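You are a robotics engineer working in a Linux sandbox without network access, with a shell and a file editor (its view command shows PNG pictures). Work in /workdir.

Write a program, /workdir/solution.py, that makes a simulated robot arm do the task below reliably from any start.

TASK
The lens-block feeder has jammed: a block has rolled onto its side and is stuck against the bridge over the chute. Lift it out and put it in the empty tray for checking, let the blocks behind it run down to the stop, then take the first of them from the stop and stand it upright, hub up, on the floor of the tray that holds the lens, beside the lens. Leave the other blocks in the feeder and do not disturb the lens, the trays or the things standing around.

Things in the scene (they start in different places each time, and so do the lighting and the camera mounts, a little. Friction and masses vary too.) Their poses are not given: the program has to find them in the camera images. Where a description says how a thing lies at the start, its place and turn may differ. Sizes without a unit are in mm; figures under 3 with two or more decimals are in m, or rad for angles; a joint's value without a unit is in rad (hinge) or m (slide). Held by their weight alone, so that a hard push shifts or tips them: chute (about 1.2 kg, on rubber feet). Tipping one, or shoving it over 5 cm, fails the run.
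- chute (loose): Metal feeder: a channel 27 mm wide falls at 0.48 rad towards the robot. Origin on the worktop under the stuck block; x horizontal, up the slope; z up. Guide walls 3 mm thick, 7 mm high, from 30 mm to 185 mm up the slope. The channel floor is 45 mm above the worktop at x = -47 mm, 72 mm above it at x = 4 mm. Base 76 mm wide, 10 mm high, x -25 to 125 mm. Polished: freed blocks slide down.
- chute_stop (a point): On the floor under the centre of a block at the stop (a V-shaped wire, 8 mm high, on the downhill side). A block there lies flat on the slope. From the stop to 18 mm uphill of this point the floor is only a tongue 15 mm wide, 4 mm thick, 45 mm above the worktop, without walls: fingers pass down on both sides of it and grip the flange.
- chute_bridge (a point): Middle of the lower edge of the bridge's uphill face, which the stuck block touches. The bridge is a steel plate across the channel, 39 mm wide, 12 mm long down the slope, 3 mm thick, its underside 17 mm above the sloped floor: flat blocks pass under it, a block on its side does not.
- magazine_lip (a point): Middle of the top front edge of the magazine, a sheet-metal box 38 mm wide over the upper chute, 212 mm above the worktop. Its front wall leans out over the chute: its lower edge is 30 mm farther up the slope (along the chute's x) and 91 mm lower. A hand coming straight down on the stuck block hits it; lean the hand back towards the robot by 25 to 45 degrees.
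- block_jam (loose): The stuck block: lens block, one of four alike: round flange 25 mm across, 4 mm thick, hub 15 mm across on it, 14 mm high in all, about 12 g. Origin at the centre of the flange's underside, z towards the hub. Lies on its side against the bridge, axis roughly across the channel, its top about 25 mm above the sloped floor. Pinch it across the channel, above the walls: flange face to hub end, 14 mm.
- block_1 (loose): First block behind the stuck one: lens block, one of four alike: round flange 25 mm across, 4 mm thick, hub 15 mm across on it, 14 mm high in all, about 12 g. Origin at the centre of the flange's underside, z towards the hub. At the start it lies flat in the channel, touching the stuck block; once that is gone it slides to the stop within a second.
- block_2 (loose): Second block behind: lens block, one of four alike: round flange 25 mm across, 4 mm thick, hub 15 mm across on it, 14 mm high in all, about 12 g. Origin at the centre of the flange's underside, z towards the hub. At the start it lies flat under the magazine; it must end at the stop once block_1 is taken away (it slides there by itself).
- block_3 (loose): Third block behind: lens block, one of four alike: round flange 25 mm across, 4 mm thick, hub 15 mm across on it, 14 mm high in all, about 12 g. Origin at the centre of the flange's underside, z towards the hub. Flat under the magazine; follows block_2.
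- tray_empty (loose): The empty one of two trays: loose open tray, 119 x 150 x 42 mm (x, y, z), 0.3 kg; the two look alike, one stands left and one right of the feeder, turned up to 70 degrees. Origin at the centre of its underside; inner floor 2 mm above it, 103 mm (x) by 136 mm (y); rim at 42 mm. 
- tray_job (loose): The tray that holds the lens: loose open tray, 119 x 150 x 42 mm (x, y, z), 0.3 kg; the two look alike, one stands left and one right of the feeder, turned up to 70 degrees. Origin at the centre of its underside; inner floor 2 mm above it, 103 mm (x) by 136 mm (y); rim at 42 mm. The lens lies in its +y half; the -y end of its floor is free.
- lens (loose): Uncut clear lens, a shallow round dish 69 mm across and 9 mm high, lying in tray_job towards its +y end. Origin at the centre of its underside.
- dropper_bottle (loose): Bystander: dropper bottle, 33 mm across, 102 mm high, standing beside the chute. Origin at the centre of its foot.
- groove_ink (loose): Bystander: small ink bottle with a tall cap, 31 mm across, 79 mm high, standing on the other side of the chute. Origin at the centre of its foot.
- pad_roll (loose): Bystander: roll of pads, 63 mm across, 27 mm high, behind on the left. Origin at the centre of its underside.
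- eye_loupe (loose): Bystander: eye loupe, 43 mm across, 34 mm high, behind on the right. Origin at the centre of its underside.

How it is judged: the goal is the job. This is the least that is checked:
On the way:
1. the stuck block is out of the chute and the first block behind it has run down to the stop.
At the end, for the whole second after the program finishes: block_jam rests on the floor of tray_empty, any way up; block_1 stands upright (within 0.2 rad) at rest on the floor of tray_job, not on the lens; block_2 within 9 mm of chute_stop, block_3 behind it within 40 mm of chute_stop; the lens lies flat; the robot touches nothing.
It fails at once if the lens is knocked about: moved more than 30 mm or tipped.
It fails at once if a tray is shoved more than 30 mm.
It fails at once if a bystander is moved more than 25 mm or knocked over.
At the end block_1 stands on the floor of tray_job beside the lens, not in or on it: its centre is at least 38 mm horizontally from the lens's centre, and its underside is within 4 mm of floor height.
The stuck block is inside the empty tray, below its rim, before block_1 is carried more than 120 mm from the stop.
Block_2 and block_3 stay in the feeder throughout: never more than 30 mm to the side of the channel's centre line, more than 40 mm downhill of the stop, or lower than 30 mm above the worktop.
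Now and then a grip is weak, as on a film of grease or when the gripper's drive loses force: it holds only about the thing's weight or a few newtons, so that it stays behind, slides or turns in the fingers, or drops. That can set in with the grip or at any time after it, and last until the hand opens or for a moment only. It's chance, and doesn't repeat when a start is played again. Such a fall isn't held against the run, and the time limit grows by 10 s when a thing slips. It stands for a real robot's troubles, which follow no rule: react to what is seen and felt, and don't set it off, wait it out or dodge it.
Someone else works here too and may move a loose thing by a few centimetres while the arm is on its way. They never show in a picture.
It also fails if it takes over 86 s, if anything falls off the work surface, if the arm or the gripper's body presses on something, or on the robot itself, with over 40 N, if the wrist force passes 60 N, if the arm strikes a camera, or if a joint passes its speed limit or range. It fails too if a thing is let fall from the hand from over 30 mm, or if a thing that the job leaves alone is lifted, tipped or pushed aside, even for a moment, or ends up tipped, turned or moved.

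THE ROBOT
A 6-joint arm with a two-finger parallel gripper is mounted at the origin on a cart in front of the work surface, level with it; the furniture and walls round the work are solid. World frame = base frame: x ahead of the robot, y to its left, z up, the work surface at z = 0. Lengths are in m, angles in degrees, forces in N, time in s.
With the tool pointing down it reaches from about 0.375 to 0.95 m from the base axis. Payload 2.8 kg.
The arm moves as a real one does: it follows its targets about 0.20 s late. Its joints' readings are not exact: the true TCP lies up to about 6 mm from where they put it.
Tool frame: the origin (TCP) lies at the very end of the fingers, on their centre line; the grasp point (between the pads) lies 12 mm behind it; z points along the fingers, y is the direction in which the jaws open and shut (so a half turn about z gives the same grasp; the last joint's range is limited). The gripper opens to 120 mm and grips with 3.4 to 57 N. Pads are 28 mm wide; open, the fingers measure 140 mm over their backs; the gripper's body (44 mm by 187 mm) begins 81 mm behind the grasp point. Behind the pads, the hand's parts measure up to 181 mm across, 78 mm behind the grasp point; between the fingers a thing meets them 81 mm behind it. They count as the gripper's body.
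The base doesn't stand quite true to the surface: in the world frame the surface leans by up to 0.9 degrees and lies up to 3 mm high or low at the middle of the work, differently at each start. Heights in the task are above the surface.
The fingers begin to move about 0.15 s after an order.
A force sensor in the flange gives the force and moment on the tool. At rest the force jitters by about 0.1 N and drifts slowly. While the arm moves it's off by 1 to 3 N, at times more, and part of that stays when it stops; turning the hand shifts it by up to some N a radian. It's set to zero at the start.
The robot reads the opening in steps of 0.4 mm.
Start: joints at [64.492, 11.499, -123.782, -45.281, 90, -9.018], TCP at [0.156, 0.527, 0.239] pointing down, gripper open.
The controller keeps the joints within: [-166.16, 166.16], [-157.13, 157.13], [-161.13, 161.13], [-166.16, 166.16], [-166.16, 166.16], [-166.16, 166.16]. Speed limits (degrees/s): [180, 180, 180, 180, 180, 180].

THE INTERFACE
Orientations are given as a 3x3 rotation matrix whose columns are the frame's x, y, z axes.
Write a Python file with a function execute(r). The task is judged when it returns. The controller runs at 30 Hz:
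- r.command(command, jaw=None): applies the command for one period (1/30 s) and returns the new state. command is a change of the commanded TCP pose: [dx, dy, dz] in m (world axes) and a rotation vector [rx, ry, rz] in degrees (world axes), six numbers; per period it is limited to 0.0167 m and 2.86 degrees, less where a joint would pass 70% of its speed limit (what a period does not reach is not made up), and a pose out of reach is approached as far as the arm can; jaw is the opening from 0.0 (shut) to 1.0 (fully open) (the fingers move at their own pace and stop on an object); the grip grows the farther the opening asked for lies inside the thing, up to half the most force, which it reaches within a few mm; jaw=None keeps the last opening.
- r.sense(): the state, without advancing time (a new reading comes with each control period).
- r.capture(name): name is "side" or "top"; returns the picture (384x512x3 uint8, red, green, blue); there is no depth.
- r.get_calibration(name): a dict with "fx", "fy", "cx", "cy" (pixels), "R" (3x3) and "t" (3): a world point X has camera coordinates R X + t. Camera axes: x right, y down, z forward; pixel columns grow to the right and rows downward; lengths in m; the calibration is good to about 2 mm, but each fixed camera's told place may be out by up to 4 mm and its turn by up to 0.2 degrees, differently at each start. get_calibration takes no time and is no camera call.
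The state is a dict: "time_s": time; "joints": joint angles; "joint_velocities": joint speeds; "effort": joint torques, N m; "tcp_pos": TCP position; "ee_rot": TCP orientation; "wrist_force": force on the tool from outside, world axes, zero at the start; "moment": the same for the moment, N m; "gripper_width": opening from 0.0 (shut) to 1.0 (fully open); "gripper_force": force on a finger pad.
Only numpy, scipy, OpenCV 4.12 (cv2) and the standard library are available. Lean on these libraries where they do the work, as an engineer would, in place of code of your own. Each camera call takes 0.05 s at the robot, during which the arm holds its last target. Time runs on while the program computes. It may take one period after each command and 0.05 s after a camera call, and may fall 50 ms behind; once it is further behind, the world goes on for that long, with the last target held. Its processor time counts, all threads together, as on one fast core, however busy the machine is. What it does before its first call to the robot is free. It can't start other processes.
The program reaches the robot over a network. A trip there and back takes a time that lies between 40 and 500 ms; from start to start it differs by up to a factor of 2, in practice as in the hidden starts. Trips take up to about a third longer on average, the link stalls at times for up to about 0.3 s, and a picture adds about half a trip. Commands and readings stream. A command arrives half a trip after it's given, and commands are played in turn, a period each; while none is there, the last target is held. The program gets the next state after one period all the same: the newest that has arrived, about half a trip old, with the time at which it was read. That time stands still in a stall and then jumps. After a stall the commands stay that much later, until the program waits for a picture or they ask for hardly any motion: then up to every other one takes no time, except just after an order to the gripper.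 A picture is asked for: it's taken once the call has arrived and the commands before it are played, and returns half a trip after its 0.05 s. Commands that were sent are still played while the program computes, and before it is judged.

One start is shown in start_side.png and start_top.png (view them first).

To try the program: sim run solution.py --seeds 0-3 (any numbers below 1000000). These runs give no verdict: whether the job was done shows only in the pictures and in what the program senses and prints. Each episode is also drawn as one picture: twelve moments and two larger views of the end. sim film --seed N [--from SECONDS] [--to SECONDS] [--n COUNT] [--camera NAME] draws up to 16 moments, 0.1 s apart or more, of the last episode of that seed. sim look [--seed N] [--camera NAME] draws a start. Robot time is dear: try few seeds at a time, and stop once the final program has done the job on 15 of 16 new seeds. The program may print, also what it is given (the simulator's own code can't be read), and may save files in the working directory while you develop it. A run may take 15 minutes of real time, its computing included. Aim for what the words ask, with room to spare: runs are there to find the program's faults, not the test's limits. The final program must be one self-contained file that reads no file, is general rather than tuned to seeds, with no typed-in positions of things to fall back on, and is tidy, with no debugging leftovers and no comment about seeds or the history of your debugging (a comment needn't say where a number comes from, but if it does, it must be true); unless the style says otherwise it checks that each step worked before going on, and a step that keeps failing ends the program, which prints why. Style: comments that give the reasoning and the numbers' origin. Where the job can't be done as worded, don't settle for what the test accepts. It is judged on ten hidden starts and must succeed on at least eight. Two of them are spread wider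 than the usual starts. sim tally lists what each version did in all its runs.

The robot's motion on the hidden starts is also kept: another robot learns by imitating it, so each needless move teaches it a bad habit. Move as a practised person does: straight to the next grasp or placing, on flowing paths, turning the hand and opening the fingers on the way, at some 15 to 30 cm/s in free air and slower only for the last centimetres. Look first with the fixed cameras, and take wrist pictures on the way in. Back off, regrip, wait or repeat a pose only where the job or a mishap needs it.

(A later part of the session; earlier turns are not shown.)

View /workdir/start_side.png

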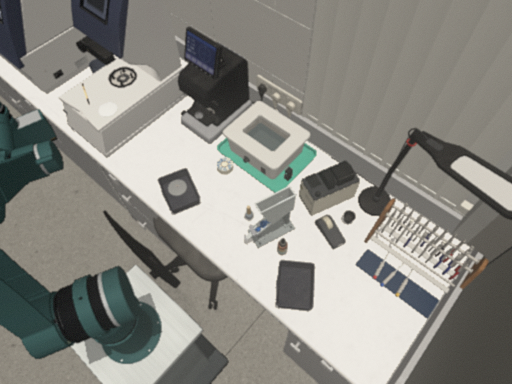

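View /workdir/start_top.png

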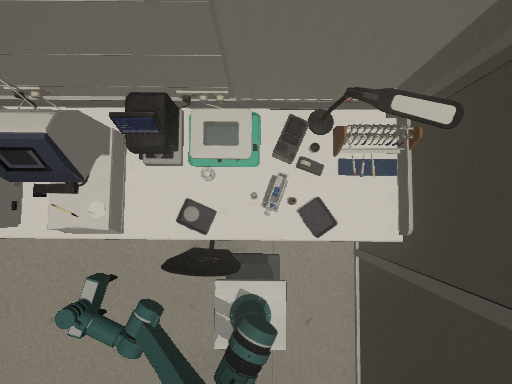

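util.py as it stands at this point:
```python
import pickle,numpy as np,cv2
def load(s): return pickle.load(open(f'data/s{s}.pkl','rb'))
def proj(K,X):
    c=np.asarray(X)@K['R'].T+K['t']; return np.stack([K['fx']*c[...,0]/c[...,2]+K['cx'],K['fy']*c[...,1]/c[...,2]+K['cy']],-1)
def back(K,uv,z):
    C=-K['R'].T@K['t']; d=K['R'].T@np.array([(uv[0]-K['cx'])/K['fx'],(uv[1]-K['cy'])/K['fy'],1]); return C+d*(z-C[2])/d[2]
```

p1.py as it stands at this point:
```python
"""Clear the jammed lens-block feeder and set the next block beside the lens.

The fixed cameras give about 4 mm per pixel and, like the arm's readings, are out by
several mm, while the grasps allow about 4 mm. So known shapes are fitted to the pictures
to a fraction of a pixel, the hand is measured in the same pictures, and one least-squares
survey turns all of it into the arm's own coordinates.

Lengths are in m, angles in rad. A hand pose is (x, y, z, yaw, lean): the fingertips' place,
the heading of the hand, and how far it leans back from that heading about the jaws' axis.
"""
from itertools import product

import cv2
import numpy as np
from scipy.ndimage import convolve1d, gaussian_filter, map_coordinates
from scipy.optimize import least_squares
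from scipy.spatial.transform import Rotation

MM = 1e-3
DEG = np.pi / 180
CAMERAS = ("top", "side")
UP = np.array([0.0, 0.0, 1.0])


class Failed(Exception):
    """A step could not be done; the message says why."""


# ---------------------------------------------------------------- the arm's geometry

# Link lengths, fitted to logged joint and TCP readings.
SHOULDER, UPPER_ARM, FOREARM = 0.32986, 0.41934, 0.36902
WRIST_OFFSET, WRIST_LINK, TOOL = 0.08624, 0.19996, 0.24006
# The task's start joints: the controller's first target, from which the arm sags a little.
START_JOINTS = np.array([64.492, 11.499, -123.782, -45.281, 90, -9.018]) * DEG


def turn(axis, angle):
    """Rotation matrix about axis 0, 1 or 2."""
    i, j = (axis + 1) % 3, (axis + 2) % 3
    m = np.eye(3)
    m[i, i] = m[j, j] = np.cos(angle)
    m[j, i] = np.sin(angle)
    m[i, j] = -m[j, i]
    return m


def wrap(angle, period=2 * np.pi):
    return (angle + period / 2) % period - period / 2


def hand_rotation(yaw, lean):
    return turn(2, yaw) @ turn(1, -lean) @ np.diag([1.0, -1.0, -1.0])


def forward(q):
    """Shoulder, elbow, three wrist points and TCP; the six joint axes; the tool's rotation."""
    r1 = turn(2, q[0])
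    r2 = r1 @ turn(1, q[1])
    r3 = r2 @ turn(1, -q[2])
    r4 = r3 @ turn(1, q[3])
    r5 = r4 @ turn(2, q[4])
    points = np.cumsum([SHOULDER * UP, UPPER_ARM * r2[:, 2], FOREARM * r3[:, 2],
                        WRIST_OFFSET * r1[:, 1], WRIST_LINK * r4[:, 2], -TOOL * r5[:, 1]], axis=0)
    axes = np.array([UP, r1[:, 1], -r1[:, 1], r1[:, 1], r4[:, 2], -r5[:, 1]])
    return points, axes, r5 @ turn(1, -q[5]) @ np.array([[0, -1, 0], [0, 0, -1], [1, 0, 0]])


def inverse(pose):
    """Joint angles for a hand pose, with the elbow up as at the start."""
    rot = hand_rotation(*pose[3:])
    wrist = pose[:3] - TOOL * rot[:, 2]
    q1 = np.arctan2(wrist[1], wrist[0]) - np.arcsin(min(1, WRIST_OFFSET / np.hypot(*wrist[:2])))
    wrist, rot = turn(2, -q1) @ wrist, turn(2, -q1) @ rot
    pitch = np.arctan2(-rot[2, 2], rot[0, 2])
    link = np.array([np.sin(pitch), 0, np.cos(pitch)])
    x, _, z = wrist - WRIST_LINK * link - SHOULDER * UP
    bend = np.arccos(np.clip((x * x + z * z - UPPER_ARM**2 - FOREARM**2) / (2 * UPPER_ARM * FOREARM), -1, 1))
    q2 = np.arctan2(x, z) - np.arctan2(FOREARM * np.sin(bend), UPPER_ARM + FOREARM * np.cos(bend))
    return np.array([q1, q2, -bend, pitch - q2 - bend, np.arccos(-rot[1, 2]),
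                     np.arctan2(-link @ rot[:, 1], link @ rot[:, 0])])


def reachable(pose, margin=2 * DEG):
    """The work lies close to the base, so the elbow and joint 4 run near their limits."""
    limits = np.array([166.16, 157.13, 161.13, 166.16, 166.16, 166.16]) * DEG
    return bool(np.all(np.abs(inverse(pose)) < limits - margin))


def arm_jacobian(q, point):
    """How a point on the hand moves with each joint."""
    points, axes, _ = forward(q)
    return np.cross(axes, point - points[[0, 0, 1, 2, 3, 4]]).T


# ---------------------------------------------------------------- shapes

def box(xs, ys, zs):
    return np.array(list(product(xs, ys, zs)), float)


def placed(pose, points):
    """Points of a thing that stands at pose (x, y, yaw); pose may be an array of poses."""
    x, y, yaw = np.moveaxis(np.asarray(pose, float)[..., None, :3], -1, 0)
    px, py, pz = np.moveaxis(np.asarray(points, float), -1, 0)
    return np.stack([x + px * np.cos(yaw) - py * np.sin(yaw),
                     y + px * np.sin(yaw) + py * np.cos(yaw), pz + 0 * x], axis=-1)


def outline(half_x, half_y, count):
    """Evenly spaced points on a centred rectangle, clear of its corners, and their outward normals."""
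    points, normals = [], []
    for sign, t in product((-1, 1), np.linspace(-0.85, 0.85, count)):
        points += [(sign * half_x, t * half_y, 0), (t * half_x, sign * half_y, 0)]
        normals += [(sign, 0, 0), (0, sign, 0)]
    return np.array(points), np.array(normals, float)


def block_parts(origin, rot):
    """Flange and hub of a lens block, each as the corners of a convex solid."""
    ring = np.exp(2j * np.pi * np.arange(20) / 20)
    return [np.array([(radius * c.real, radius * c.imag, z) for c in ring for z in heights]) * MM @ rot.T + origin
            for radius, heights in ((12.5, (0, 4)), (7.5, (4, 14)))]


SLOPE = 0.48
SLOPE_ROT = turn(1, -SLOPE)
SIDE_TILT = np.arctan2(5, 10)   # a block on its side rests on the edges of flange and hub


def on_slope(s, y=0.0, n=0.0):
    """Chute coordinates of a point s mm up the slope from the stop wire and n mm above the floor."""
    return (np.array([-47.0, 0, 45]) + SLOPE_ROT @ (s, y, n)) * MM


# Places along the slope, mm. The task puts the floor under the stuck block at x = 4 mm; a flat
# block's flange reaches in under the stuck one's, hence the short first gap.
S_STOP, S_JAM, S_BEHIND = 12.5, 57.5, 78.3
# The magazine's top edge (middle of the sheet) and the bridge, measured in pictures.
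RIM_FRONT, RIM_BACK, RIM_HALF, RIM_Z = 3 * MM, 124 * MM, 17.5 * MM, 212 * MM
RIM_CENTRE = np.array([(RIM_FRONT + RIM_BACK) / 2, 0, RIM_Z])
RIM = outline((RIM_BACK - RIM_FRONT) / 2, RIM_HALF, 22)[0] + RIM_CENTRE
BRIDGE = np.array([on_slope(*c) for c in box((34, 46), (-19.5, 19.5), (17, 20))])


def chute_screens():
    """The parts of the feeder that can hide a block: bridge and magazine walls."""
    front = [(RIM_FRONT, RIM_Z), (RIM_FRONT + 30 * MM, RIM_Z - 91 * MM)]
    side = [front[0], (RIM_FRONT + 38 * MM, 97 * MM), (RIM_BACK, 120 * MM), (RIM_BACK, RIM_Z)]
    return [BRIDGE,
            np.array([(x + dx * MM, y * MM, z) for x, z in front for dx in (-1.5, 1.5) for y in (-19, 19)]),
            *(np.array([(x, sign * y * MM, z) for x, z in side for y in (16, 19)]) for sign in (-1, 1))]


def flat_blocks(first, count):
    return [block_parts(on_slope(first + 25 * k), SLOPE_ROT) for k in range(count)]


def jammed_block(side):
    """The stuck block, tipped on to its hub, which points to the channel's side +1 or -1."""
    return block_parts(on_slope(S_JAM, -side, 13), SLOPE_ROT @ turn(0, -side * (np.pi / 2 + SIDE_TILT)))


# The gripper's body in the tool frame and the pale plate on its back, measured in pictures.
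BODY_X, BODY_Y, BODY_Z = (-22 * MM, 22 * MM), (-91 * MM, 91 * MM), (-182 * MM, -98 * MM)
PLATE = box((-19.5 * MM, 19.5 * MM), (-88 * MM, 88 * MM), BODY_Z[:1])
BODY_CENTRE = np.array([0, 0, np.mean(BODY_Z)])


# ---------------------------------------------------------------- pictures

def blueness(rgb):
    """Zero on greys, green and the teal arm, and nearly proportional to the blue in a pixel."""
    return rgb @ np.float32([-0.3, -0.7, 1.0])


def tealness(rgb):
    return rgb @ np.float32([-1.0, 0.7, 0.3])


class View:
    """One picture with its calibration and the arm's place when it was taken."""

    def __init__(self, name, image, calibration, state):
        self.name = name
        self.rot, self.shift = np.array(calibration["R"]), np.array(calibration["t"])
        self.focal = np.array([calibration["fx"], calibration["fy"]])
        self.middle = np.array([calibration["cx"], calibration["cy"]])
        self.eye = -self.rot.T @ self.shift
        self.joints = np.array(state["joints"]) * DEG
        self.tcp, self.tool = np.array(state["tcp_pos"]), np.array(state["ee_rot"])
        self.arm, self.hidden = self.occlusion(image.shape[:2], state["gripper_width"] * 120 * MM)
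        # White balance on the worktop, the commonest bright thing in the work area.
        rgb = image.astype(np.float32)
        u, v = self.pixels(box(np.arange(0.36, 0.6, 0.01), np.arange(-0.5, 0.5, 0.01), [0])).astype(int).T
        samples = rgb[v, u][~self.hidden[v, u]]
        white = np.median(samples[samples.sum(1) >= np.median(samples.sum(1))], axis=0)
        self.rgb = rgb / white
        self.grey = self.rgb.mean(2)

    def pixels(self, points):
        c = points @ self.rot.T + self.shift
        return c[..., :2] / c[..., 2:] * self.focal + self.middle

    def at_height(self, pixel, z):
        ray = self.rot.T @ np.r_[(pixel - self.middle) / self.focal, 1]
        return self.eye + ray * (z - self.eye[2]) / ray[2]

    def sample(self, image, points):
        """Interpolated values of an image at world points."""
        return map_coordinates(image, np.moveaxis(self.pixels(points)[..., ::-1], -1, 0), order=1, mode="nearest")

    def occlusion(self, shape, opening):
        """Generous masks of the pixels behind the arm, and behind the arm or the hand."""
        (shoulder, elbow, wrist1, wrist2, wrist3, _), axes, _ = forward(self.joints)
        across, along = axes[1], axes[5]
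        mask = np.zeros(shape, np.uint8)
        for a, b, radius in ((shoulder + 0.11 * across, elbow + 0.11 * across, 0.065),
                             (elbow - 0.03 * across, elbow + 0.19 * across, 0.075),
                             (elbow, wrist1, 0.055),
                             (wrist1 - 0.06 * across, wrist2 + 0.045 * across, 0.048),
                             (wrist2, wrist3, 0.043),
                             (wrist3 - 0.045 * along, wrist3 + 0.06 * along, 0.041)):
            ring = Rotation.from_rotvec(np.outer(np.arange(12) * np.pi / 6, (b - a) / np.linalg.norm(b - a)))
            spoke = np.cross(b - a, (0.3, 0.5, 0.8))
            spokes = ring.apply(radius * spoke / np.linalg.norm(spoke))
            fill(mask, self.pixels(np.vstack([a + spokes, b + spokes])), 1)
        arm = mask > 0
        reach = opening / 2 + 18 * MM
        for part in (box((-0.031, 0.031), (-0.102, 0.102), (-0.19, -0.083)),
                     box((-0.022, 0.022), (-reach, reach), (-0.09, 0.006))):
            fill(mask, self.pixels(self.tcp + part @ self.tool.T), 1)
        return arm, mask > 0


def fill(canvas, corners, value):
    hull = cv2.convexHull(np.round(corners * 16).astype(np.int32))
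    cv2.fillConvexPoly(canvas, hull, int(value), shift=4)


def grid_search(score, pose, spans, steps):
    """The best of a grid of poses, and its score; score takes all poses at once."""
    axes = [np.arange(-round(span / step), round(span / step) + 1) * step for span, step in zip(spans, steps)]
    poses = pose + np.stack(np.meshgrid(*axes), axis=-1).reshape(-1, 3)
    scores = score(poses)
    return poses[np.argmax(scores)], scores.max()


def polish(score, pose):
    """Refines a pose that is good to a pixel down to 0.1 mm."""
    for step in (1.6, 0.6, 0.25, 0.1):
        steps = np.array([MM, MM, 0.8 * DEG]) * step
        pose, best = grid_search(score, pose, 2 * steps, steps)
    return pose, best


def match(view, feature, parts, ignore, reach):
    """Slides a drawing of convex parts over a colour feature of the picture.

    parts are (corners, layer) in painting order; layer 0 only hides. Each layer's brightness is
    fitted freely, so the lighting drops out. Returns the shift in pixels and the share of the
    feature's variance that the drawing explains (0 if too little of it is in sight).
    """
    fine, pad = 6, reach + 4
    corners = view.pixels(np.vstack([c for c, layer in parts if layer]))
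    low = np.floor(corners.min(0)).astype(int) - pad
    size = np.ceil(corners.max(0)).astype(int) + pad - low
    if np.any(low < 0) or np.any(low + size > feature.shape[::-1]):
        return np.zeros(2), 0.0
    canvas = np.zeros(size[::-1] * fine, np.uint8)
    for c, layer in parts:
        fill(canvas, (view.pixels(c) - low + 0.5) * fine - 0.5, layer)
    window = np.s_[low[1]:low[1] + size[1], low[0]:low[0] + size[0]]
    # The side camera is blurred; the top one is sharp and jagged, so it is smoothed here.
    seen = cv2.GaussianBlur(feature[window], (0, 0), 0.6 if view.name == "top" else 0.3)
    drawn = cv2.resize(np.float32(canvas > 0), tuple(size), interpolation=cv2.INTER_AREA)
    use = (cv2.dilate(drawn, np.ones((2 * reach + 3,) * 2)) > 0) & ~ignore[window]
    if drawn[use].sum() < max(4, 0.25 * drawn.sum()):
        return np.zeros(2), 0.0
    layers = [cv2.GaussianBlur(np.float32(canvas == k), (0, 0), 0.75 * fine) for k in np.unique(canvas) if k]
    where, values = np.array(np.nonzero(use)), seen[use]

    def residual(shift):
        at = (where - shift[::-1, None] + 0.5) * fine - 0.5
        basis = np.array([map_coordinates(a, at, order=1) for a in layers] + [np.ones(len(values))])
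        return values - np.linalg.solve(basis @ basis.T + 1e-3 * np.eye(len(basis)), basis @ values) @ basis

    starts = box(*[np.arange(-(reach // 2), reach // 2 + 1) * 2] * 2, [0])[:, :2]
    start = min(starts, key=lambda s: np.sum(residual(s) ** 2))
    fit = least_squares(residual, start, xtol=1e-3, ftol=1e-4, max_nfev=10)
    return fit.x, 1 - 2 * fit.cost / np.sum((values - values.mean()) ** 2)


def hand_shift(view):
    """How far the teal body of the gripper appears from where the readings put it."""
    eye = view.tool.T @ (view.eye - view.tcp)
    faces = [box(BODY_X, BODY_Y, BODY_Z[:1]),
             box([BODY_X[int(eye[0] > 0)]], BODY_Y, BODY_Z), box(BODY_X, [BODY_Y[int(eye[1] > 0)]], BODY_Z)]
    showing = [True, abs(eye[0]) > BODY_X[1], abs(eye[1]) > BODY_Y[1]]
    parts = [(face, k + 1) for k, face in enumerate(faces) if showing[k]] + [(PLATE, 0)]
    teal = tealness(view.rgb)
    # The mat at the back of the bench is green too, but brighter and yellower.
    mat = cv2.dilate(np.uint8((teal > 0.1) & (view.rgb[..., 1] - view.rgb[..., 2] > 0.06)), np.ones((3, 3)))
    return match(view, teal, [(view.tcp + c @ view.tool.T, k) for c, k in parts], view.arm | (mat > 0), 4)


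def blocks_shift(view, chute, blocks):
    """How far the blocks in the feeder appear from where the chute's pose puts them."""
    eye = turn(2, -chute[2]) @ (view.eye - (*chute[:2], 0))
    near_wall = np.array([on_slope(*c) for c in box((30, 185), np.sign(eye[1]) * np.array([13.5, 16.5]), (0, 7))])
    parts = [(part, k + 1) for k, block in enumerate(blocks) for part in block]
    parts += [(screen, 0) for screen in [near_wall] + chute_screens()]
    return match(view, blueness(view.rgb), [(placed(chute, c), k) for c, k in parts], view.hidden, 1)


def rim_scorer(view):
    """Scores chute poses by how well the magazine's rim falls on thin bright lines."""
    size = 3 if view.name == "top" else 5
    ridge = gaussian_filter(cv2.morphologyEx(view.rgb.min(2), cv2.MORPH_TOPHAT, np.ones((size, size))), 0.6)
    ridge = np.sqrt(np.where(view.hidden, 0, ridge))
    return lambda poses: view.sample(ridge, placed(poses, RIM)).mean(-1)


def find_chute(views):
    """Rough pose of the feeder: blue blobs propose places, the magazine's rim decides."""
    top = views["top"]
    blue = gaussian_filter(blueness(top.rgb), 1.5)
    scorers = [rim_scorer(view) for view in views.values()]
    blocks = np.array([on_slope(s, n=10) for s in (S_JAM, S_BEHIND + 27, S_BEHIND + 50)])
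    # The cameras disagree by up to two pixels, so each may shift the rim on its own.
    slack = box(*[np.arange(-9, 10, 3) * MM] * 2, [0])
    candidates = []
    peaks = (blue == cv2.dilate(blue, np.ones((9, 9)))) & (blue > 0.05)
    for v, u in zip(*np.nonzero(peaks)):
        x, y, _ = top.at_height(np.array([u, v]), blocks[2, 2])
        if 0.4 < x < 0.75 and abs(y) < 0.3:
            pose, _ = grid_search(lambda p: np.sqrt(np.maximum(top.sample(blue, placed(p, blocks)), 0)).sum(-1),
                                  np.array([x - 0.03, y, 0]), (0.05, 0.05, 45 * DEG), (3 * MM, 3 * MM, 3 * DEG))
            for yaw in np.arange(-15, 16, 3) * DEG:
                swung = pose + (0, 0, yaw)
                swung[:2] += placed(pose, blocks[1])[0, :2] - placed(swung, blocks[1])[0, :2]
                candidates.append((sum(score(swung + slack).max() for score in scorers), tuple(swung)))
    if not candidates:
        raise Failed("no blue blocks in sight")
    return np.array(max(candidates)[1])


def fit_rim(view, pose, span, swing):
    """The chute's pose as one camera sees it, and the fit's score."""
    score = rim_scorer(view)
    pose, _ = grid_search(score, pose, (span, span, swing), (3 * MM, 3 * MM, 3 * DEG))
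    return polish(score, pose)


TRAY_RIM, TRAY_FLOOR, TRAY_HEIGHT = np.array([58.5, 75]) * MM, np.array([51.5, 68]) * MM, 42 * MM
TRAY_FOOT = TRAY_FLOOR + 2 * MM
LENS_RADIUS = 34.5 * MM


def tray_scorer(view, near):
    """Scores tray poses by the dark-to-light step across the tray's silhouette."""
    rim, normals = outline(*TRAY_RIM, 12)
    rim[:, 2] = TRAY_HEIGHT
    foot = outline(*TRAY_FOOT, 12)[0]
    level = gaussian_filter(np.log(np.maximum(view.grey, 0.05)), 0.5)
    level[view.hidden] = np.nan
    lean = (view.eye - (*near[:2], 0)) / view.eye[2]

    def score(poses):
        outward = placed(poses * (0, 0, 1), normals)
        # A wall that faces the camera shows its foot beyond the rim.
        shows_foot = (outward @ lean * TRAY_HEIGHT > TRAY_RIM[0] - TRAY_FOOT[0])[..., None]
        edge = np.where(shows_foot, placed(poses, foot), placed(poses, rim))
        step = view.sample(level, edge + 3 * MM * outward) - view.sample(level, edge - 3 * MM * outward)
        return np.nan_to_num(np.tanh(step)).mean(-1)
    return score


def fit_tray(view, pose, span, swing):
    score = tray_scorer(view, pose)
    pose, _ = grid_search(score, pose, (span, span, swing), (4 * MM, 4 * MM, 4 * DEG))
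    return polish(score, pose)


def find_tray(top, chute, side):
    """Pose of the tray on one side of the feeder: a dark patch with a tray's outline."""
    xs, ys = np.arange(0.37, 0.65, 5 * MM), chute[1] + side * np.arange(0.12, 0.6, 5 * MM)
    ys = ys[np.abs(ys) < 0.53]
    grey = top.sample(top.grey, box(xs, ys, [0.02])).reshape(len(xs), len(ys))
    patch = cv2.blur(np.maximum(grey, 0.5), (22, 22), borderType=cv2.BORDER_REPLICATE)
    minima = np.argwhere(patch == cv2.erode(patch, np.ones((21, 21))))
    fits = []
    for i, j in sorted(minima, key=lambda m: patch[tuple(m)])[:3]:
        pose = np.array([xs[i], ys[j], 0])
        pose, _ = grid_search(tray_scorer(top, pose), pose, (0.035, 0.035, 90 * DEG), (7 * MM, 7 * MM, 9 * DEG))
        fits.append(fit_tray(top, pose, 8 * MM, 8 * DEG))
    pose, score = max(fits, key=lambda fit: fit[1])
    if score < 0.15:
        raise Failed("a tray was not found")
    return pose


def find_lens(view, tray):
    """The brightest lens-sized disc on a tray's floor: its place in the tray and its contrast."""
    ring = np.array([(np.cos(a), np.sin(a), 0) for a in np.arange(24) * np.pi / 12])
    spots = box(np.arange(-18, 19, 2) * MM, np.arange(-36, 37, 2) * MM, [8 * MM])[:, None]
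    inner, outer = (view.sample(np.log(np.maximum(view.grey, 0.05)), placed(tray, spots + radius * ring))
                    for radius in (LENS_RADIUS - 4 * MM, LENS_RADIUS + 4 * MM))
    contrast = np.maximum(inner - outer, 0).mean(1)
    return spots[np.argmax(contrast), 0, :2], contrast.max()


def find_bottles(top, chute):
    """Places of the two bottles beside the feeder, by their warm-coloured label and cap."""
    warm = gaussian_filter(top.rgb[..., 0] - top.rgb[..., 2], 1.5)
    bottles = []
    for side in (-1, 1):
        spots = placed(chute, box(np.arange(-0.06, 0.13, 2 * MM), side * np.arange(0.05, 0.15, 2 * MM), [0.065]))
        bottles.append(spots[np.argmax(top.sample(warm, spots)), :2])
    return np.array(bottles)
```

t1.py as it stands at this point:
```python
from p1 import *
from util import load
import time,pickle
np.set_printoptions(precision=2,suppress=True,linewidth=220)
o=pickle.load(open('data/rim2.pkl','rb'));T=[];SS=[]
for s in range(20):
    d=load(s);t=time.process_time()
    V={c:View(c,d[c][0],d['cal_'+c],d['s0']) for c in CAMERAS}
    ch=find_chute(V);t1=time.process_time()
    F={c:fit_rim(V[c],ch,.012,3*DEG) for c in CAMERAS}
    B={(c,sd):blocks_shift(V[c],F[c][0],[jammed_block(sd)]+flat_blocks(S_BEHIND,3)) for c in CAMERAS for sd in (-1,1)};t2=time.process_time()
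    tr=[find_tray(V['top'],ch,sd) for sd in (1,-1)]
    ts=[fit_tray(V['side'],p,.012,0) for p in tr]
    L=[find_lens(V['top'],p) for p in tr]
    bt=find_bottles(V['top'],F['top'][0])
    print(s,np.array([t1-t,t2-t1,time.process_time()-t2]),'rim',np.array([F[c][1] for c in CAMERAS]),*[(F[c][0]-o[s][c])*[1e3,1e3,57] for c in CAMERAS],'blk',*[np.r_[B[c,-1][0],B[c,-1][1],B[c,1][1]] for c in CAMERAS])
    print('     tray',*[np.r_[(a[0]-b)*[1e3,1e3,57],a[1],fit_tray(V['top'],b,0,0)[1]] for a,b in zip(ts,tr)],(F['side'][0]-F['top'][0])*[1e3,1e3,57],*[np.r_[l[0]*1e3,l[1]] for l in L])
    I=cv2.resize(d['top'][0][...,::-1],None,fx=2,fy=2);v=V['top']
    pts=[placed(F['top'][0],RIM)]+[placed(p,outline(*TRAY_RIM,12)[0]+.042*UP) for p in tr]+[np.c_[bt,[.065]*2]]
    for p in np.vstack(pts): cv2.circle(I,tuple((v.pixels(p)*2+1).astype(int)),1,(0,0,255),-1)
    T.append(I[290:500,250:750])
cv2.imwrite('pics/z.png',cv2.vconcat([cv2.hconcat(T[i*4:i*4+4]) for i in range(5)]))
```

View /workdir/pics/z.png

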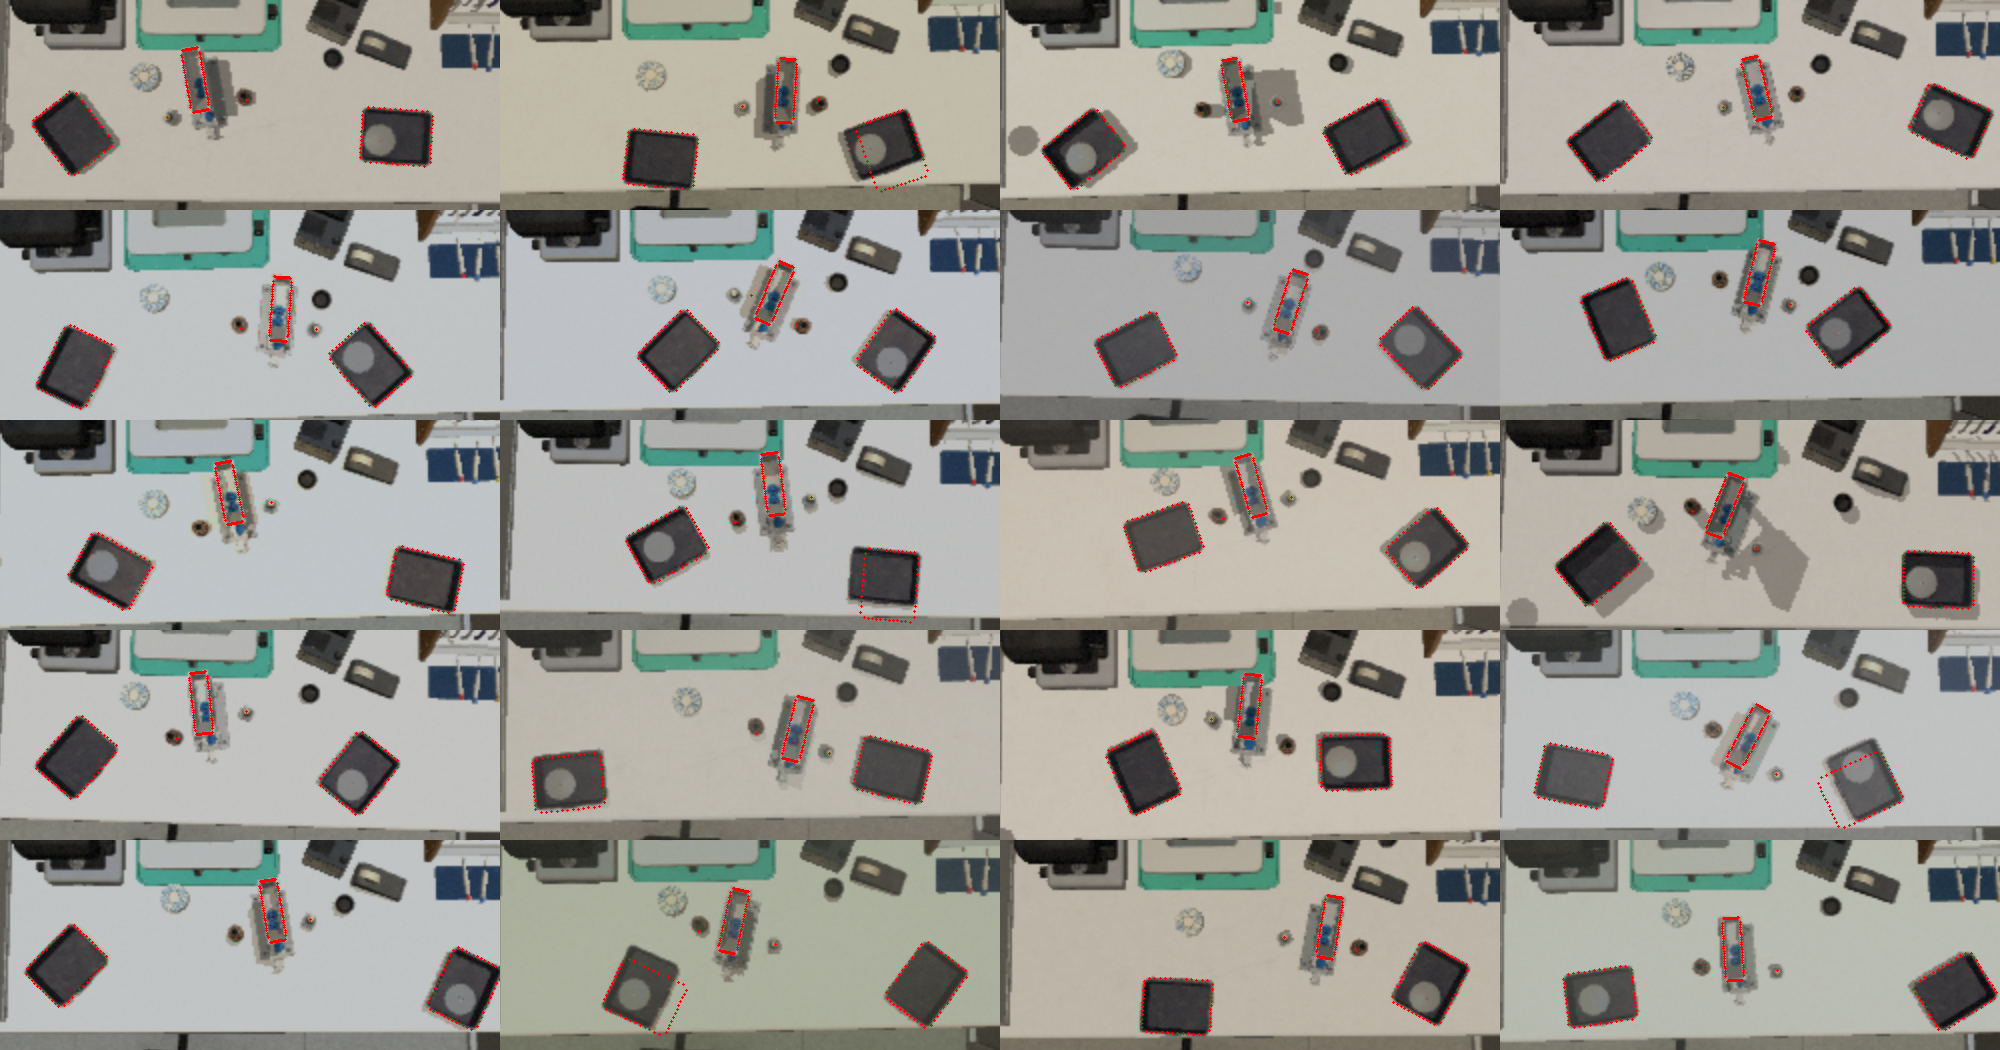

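```bash
cd /workdir; python3 - <<'E'
s=open('p1.py').read()
a=s.index('def find_tray('); b=s.index('def find_bottles')
s=s[:a]+'''def find_tray(top, chute, side):
    """Pose of the tray on one side of the feeder: dark just inside its outline, light just outside."""
    cell = 5 * MM
    xs, ys = np.arange(0.25, 0.75, cell), np.arange(-0.65, 0.65, cell)
    plan = np.log(np.clip(top.sample(top.grey, box(xs, ys, [0.035])), 0.3, 0.8)).reshape(len(xs), len(ys))
    allowed = ((xs > 0.36) & (xs < 0.63))[:, None] & (side * (ys - chute[1]) > 0.11) & (np.abs(ys) < 0.56)
    cells = box(*[np.arange(-22, 23) * cell] * 2, [0])
    rough = []
    for yaw in np.arange(-90, 90, 7.5) * DEG:
        beyond = (np.abs((cells @ turn(2, yaw))[:, :2]) - TRAY_RIM).max(1).reshape(45, 45)
        outside, inside = (beyond > 0) & (beyond < 0.015), (beyond < 0) & (beyond > -0.015)
        response = cv2.filter2D(plan, -1, outside / outside.sum() - inside / inside.sum()) * allowed
        i, j = np.unravel_index(np.argmax(response), response.shape)
        rough.append((response[i, j], xs[i], ys[j], yaw))
    pose, score = fit_tray(top, np.array(max(rough)[1:]), 8 * MM, 8 * DEG)
    if score < 0.2:
        raise Failed("a tray was not found")
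    return pose


def find_lens(view, tray):
    """The clearest light disc on a tray's floor: its place in the tray and its contrast."""
    ring = np.array([(np.cos(a), np.sin(a), 0) for a in np.arange(24) * np.pi / 12])
    spots = box(np.arange(-18, 19, 2) * MM, np.arange(-36, 37, 2) * MM, [8 * MM])[:, None]
    inner, outer = (view.sample(np.log(np.maximum(view.grey, 0.05)), placed(tray, spots + radius * ring))
                    for radius in (LENS_RADIUS - 4 * MM, LENS_RADIUS + 4 * MM))
    # Two dark walls can mimic half of the outline, so the strongest half is left out.
    contrast = np.sort(np.maximum(inner - outer, 0), axis=1)[:, :12].mean(1)
    return spots[np.argmax(contrast), 0, :2], contrast.max()


'''+s[b:]
s=s.replace('''def grid_search(score, pose, spans, steps):
    """The best of a grid of poses, and its score; score takes all poses at once."""''','''def grid_search(score, pose, spans, steps, pivot=0.0):
    """The best of a grid of poses, and its score; the thing is swung about x = pivot."""''')
s=s.replace('''    scores = score(poses)
''','''    poses[:, :2] += (placed(pose * (0, 0, 1), [(pivot, 0, 0)]) - placed(poses * (0, 0, 1), [(pivot, 0, 0)]))[:, 0, :2]
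    scores = score(poses)
''')
s=s.replace("def polish(score, pose):","def polish(score, pose, pivot=0.0):").replace("2 * steps, steps)","2 * steps, steps, pivot)")
s=s.replace("(3 * MM, 3 * MM, 3 * DEG))\n    return polish(score, pose)","(3 * MM, 3 * MM, 3 * DEG), RIM_CENTRE[0])\n    return polish(score, pose, RIM_CENTRE[0])")
s=s.replace("map_coordinates(a, at, order=1)","map_coordinates(a, at, float, order=1)")
open('p1.py','w').write(s)
E
OMP_NUM_THREADS=1 python3 t1.py
cat > t2.py <<'E'
from p1 import *
from util import load
import pickle
np.set_printoptions(precision=2,suppress=True,linewidth=220)
o=pickle.load(open('data/rim2.pkl','rb'))
for x,y,z,l in [(-.06,0,.15,12),(-.06,0,.15,20),(-.06,0,.13,20),(-.06,0,.13,25),(-.06,0,.12,30),(-.06,0,.18,25),(-.09,0,.11,15),(-.09,0,.11,20)]:
  out=[]
  for s in range(20):
    d=load(s);ch=o[s]['top'];p=np.r_[placed(ch,[(x,y,z)])[0],ch[2],l*DEG]
    while not reachable(p) and p[4]>-.2: p[4]-=DEG
    q=inverse(p);st=dict(joints=q/DEG,tcp_pos=p[:3],ee_rot=hand_rotation(*p[3:]),gripper_width=.3)
    r=[p[4]/DEG/100]
    for c in CAMERAS:
        v=View(c,d[c][0],d['cal_'+c],st)
        P=p[:3]+box(np.linspace(-.022,.022,3),np.linspace(-.09,.09,12),np.linspace(-.18,-.1,4))@v.tool.T
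        r+=[1-v.sample(v.arm*1.,P).mean(),1-v.sample(v.hidden*1.,placed(ch,RIM)).mean(),1-v.sample(v.hidden*1.,placed(ch,jammed_block(-1)[0])).mean(),1-v.sample(v.hidden*1.,placed(ch,flat_blocks(12.5,1)[0][0])).mean()]
    out.append(r)
  print(x,y,z,l,np.mean(out,0),np.min(out,0))
E
python3 t2.py
```

```text
0 [0.12 0.05 0.18] rim [0.38 0.37] [-2.81 -0.76 -0.13] [-2.33 -0.59 -0.03] blk [-0.15  0.41  0.96  0.75] [-0.27  0.74  0.89  0.68]
     tray [-7.5  -5.45  0.4   0.52  0.57] [-8.35  0.85  0.08  0.63  0.7 ] [-4.43  4.17 -0.16] [-18.   -12.     0.03] [-10.    28.     0.64]
1 [0.14 0.07 0.24] rim [0.27 0.33] [-3.07  0.31 -0.02] [-1.04 -0.28  0.44] blk [-0.    0.13  0.9   0.7 ] [0.52 0.45 0.91 0.61]
     tray [ 0.25 -4.7   0.28  0.6   0.71] [-0.75 -8.35 -0.72  0.71  0.68] [ 2.93 -6.68  0.84] [14.   36.    0.02] [-4.   24.    0.66]
2 [0.13 0.07 0.25] rim [0.32 0.51] [-2.64 -1.44  0.75] [-2.97 -0.92  0.24] blk [-0.52  0.26  0.96  0.84] [-0.41 -0.11  0.9   0.75]
     tray [ 3.    8.95 -0.08  0.52  0.63] [ 0.35  1.75 -0.6   0.6   0.7 ] [0.23 6.07 0.16] [-6.   24.    0.62] [-16.    22.     0.03]
3 [0.14 0.07 0.23] rim [0.32 0.43] [-2.38 -0.5  -0.04] [-2.69 -2.7   1.16] blk [-0.02 -0.25  0.96  0.83] [ 0.05 -0.08  0.92  0.69]
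     tray [ 1.2  -1.5  -0.36  0.6   0.65] [-3.25 -5.75  0.99  0.74  0.68] [ 1.5  -1.7   1.71] [14.   36.    0.02] [ 6.   20.    0.61]
4 [0.15 0.07 0.24] rim [0.33 0.46] [-3.12 -0.45  0.62] [-3.02  2.65 -1.66] blk [-0.04  0.25  0.97  0.84] [0.5  1.   0.8  0.55]
     tray [-0.95 -0.6  -0.28  0.48  0.69] [ 3.65 -3.9   1.15  0.56  0.71] [ 4.13  3.49 -2.71] [12.   36.    0.02] [-6.   24.    0.51]
5 [0.25 0.07 0.24] rim [0.37 0.48] [-2.68  1.72 -0.48] [-3.84 -0.78  1.47] blk [-0.25  0.11  0.93  0.7 ] [-0.76 -0.05  0.87  0.57]
     tray [ 0.75  1.75 -0.72  0.63  0.7 ] [-2.9  -3.4  -0.76  0.68  0.63] [ 0.73 -1.19  1.75] [14.   36.    0.02] [-14.    22.     0.49]
6 [0.22 0.08 0.24] rim [0.31 0.48] [-3.02  0.99 -0.15] [-3.45 -1.21  1.51] blk [-0.05  0.34  0.95  0.84] [-0.49  0.33  0.9   0.69]
     tray [ 6.05  6.65 -0.72  0.56  0.54] [1.25 5.15 0.4  0.66 0.51] [3.95 4.13 1.51] [18.   36.    0.01] [ 0.   24.    0.36]
7 [0.18 0.05 0.17] rim [0.39 0.48] [-3.27 -0.3   1.23] [-3.25 -0.    0.1 ] blk [-0.43 -0.12  0.95  0.82] [-0.33  0.24  0.9   0.57]
     tray [-1.6   3.3   0.4   0.64  0.74] [-3.9  -4.   -0.6   0.64  0.72] [-0.77  3.44 -1.15] [-12.    32.     0.02] [ 4.   26.    0.56]
8 [0.2  0.09 0.3 ] rim [0.47 0.41] [-3.03 -0.16 -0.14] [-2.28 -2.16  1.26] blk [0.36 0.24 0.93 0.74] [-0.42  0.58  0.85  0.67]
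     tray [ 1.   -6.05  0.48  0.46  0.64] [-0.35 -7.85 -0.28  0.6   0.69] [ 2.95 -7.45  2.19] [-4.   30.    0.47] [  8.   -36.     0.02]
9 [0.1  0.05 0.17] rim [0.44 0.38] [-2.88  0.12 -0.3 ] [-2.38 -1.91  1.12] blk [0.12 0.52 0.95 0.83] [-0.75  0.54  0.85  0.73]
     tray [-12.     2.3   -0.16   0.43   0.7 ] [-9.25  0.35  0.08  0.52  0.69] [-7.83  0.3   2.27] [ 8.  24.   0.6] [  8.   -36.     0.02]
10 [0.09 0.05 0.17] rim [0.43 0.31] [-2.81 -0.04 -0.6 ] [-2.5  -2.16  0.87] blk [-0.31  0.67  0.92  0.7 ] [-1.19  1.11  0.9   0.78]
     tray [-2.5   6.65 -0.36  0.44  0.57] [-3.65  2.9   0.12  0.56  0.5 ] [0.93 4.31 1.71] [-14.    34.     0.01] [-2.   28.    0.46]
11 [0.09 0.05 0.17] rim [0.4  0.26] [-3.35  0.73  0.51] [-2.95 -2.03  2.04] blk [0.01 0.15 0.96 0.76] [-0.54  0.27  0.91  0.73]
     tray [7.75 3.5  1.07 0.4  0.69] [ 8.9   2.65 -0.52  0.51  0.69] [9.54 1.01 1.55] [18.   36.    0.02] [-6.   28.    0.79]
12 [0.1  0.06 0.22] rim [0.42 0.42] [-3.   -0.47 -0.06] [-2.86 -2.42  1.46] blk [-0.06 -0.11  0.93  0.71] [0.16 0.42 0.86 0.64]
     tray [-5.8  -1.55  0.6   0.57  0.71] [-4.95 -1.65  0.12  0.71  0.69] [-2.46 -0.01  0.88] [12.   36.    0.02] [-8.   28.    0.57]
13 [0.12 0.05 0.17] rim [0.33 0.42] [-2.94 -0.01  0.77] [-3.17 -0.69  1.08] blk [-0.34  0.09  0.94  0.81] [-0.65  0.59  0.89  0.63]
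     tray [-6.65  0.85 -0.6   0.63  0.6 ] [-7.15 -1.25  0.6   0.7   0.53] [-3.49 -0.1   0.84] [-8.   30.    0.51] [ 14.   -36.     0.01]
14 [0.12 0.09 0.17] rim [0.43 0.35] [-2.89  0.67 -0.24] [ 2.81 -1.14  0.6 ] blk [0.05 0.23 0.94 0.76] [-0.41  0.57  0.93  0.81]
     tray [ 1.7  -6.75 -0.28  0.59  0.72] [-0.35 -7.15 -0.36  0.64  0.68] [ 0.71 -5.84  1.03] [-18.   -22.     0.04] [ 4.   28.    0.64]
15 [0.18 0.07 0.25] rim [0.33 0.4 ] [-2.35  2.06 -0.54] [-3.84  1.33  0.47] blk [-0.29 -0.03  0.9   0.75] [-0.32  0.27  0.88  0.58]
     tray [-3.15  1.2  -0.28  0.61  0.53] [-4.5  -4.6   1.47  0.63  0.48] [-1.62 -3.41  0.72] [-18.   -12.     0.01] [ 4.   28.    0.31]
16 [0.14 0.08 0.25] rim [0.43 0.37] [-3.14  0.12 -0.6 ] [11.52 -0.72  1.52] blk [0.28 0.31 0.95 0.76] [-0.18  0.54  0.87  0.61]
     tray [ 1.7  -1.6   0.4   0.56  0.69] [4.15 0.1  1.15 0.7  0.69] [5.47 0.69 1.19] [18.   36.    0.02] [-10.    22.     0.53]
17 [0.44 0.08 0.24] rim [0.29 0.47] [-2.52  1.43 -0.82] [-3.56 -0.61  0.89] blk [-0.11  0.08  0.96  0.89] [-0.25  0.22  0.91  0.71]
     tray [-1.75 -8.5  -0.68  0.61  0.56] [-1.55 -8.65 -0.48  0.64  0.54] [ 1.7  -5.91  1.43] [14.   24.    0.45] [-16.   -18.     0.01]
18 [0.13 0.07 0.19] rim [0.31 0.4 ] [-2.72  0.17  0.44] [-1.47  4.52 -3.63] blk [-0.09 -0.32  0.97  0.83] [0.72 0.99 0.89 0.6 ]
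     tray [-7.4  -1.35  0.08  0.62  0.68] [-4.1  -7.65 -0.56  0.68  0.7 ] [-0.4   4.66 -2.67] [12.   36.    0.02] [-10.    28.     0.69]
19 [0.12 0.06 0.18] rim [0.33 0.45] [-3.15  0.32 -0.29] [-3.37  0.75 -0.62] blk [-0.31 -0.47  0.89  0.73] [0.53 0.24 0.88 0.61]
     tray [-1.15 -2.15  0.6   0.64  0.57] [-3.55 -5.35 -0.76  0.75  0.6 ] [ 1.45 -3.19  0.8 ] [-4.   24.    0.44] [  8.   -36.     0.02]
-0.06 0 0.15 12 [0.12 0.6  1.   1.   0.44 0.41 1.   0.32 0.13] [0.09 0.58 1.   1.   0.32 0.39 0.98 0.   0.  ]
-0.06 0 0.15 20 [0.18 0.65 1.   1.   0.44 0.42 1.   0.51 0.1 ] [0.09 0.6  1.   1.   0.32 0.38 1.   0.   0.  ]
-0.06 0 0.13 20 [0.19 0.64 1.   1.   0.44 0.42 1.   0.62 0.06] [0.08 0.58 1.   1.   0.33 0.36 1.   0.   0.  ]
-0.06 0 0.13 25 [0.22 0.52 1.   1.   0.45 0.42 0.99 0.75 0.09] [0.08 0.03 1.   1.   0.33 0.32 0.8  0.   0.  ]
-0.06 0 0.12 30 [0.26 0.19 0.99 0.92 0.35 0.3  0.84 0.64 0.11] [0.08 0.   0.84 0.24 0.   0.1  0.29 0.   0.  ]
-0.06 0 0.18 25 [0.22 0.68 1.   1.   0.42 0.44 0.99 0.47 0.25] [0.1  0.62 1.   1.   0.24 0.39 0.85 0.   0.  ]
-0.09 0 0.11 15 [0.12 0.6  1.   1.   1.   0.41 1.   0.84 0.35] [0.01 0.39 1.   1.   1.   0.37 1.   0.   0.  ]
-0.09 0 0.11 20 [0.15 0.5  1.   1.   1.   0.41 1.   0.88 0.44] [0.01 0.12 1.   1.   1.   0.36 1.   0.   0.  ]
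```

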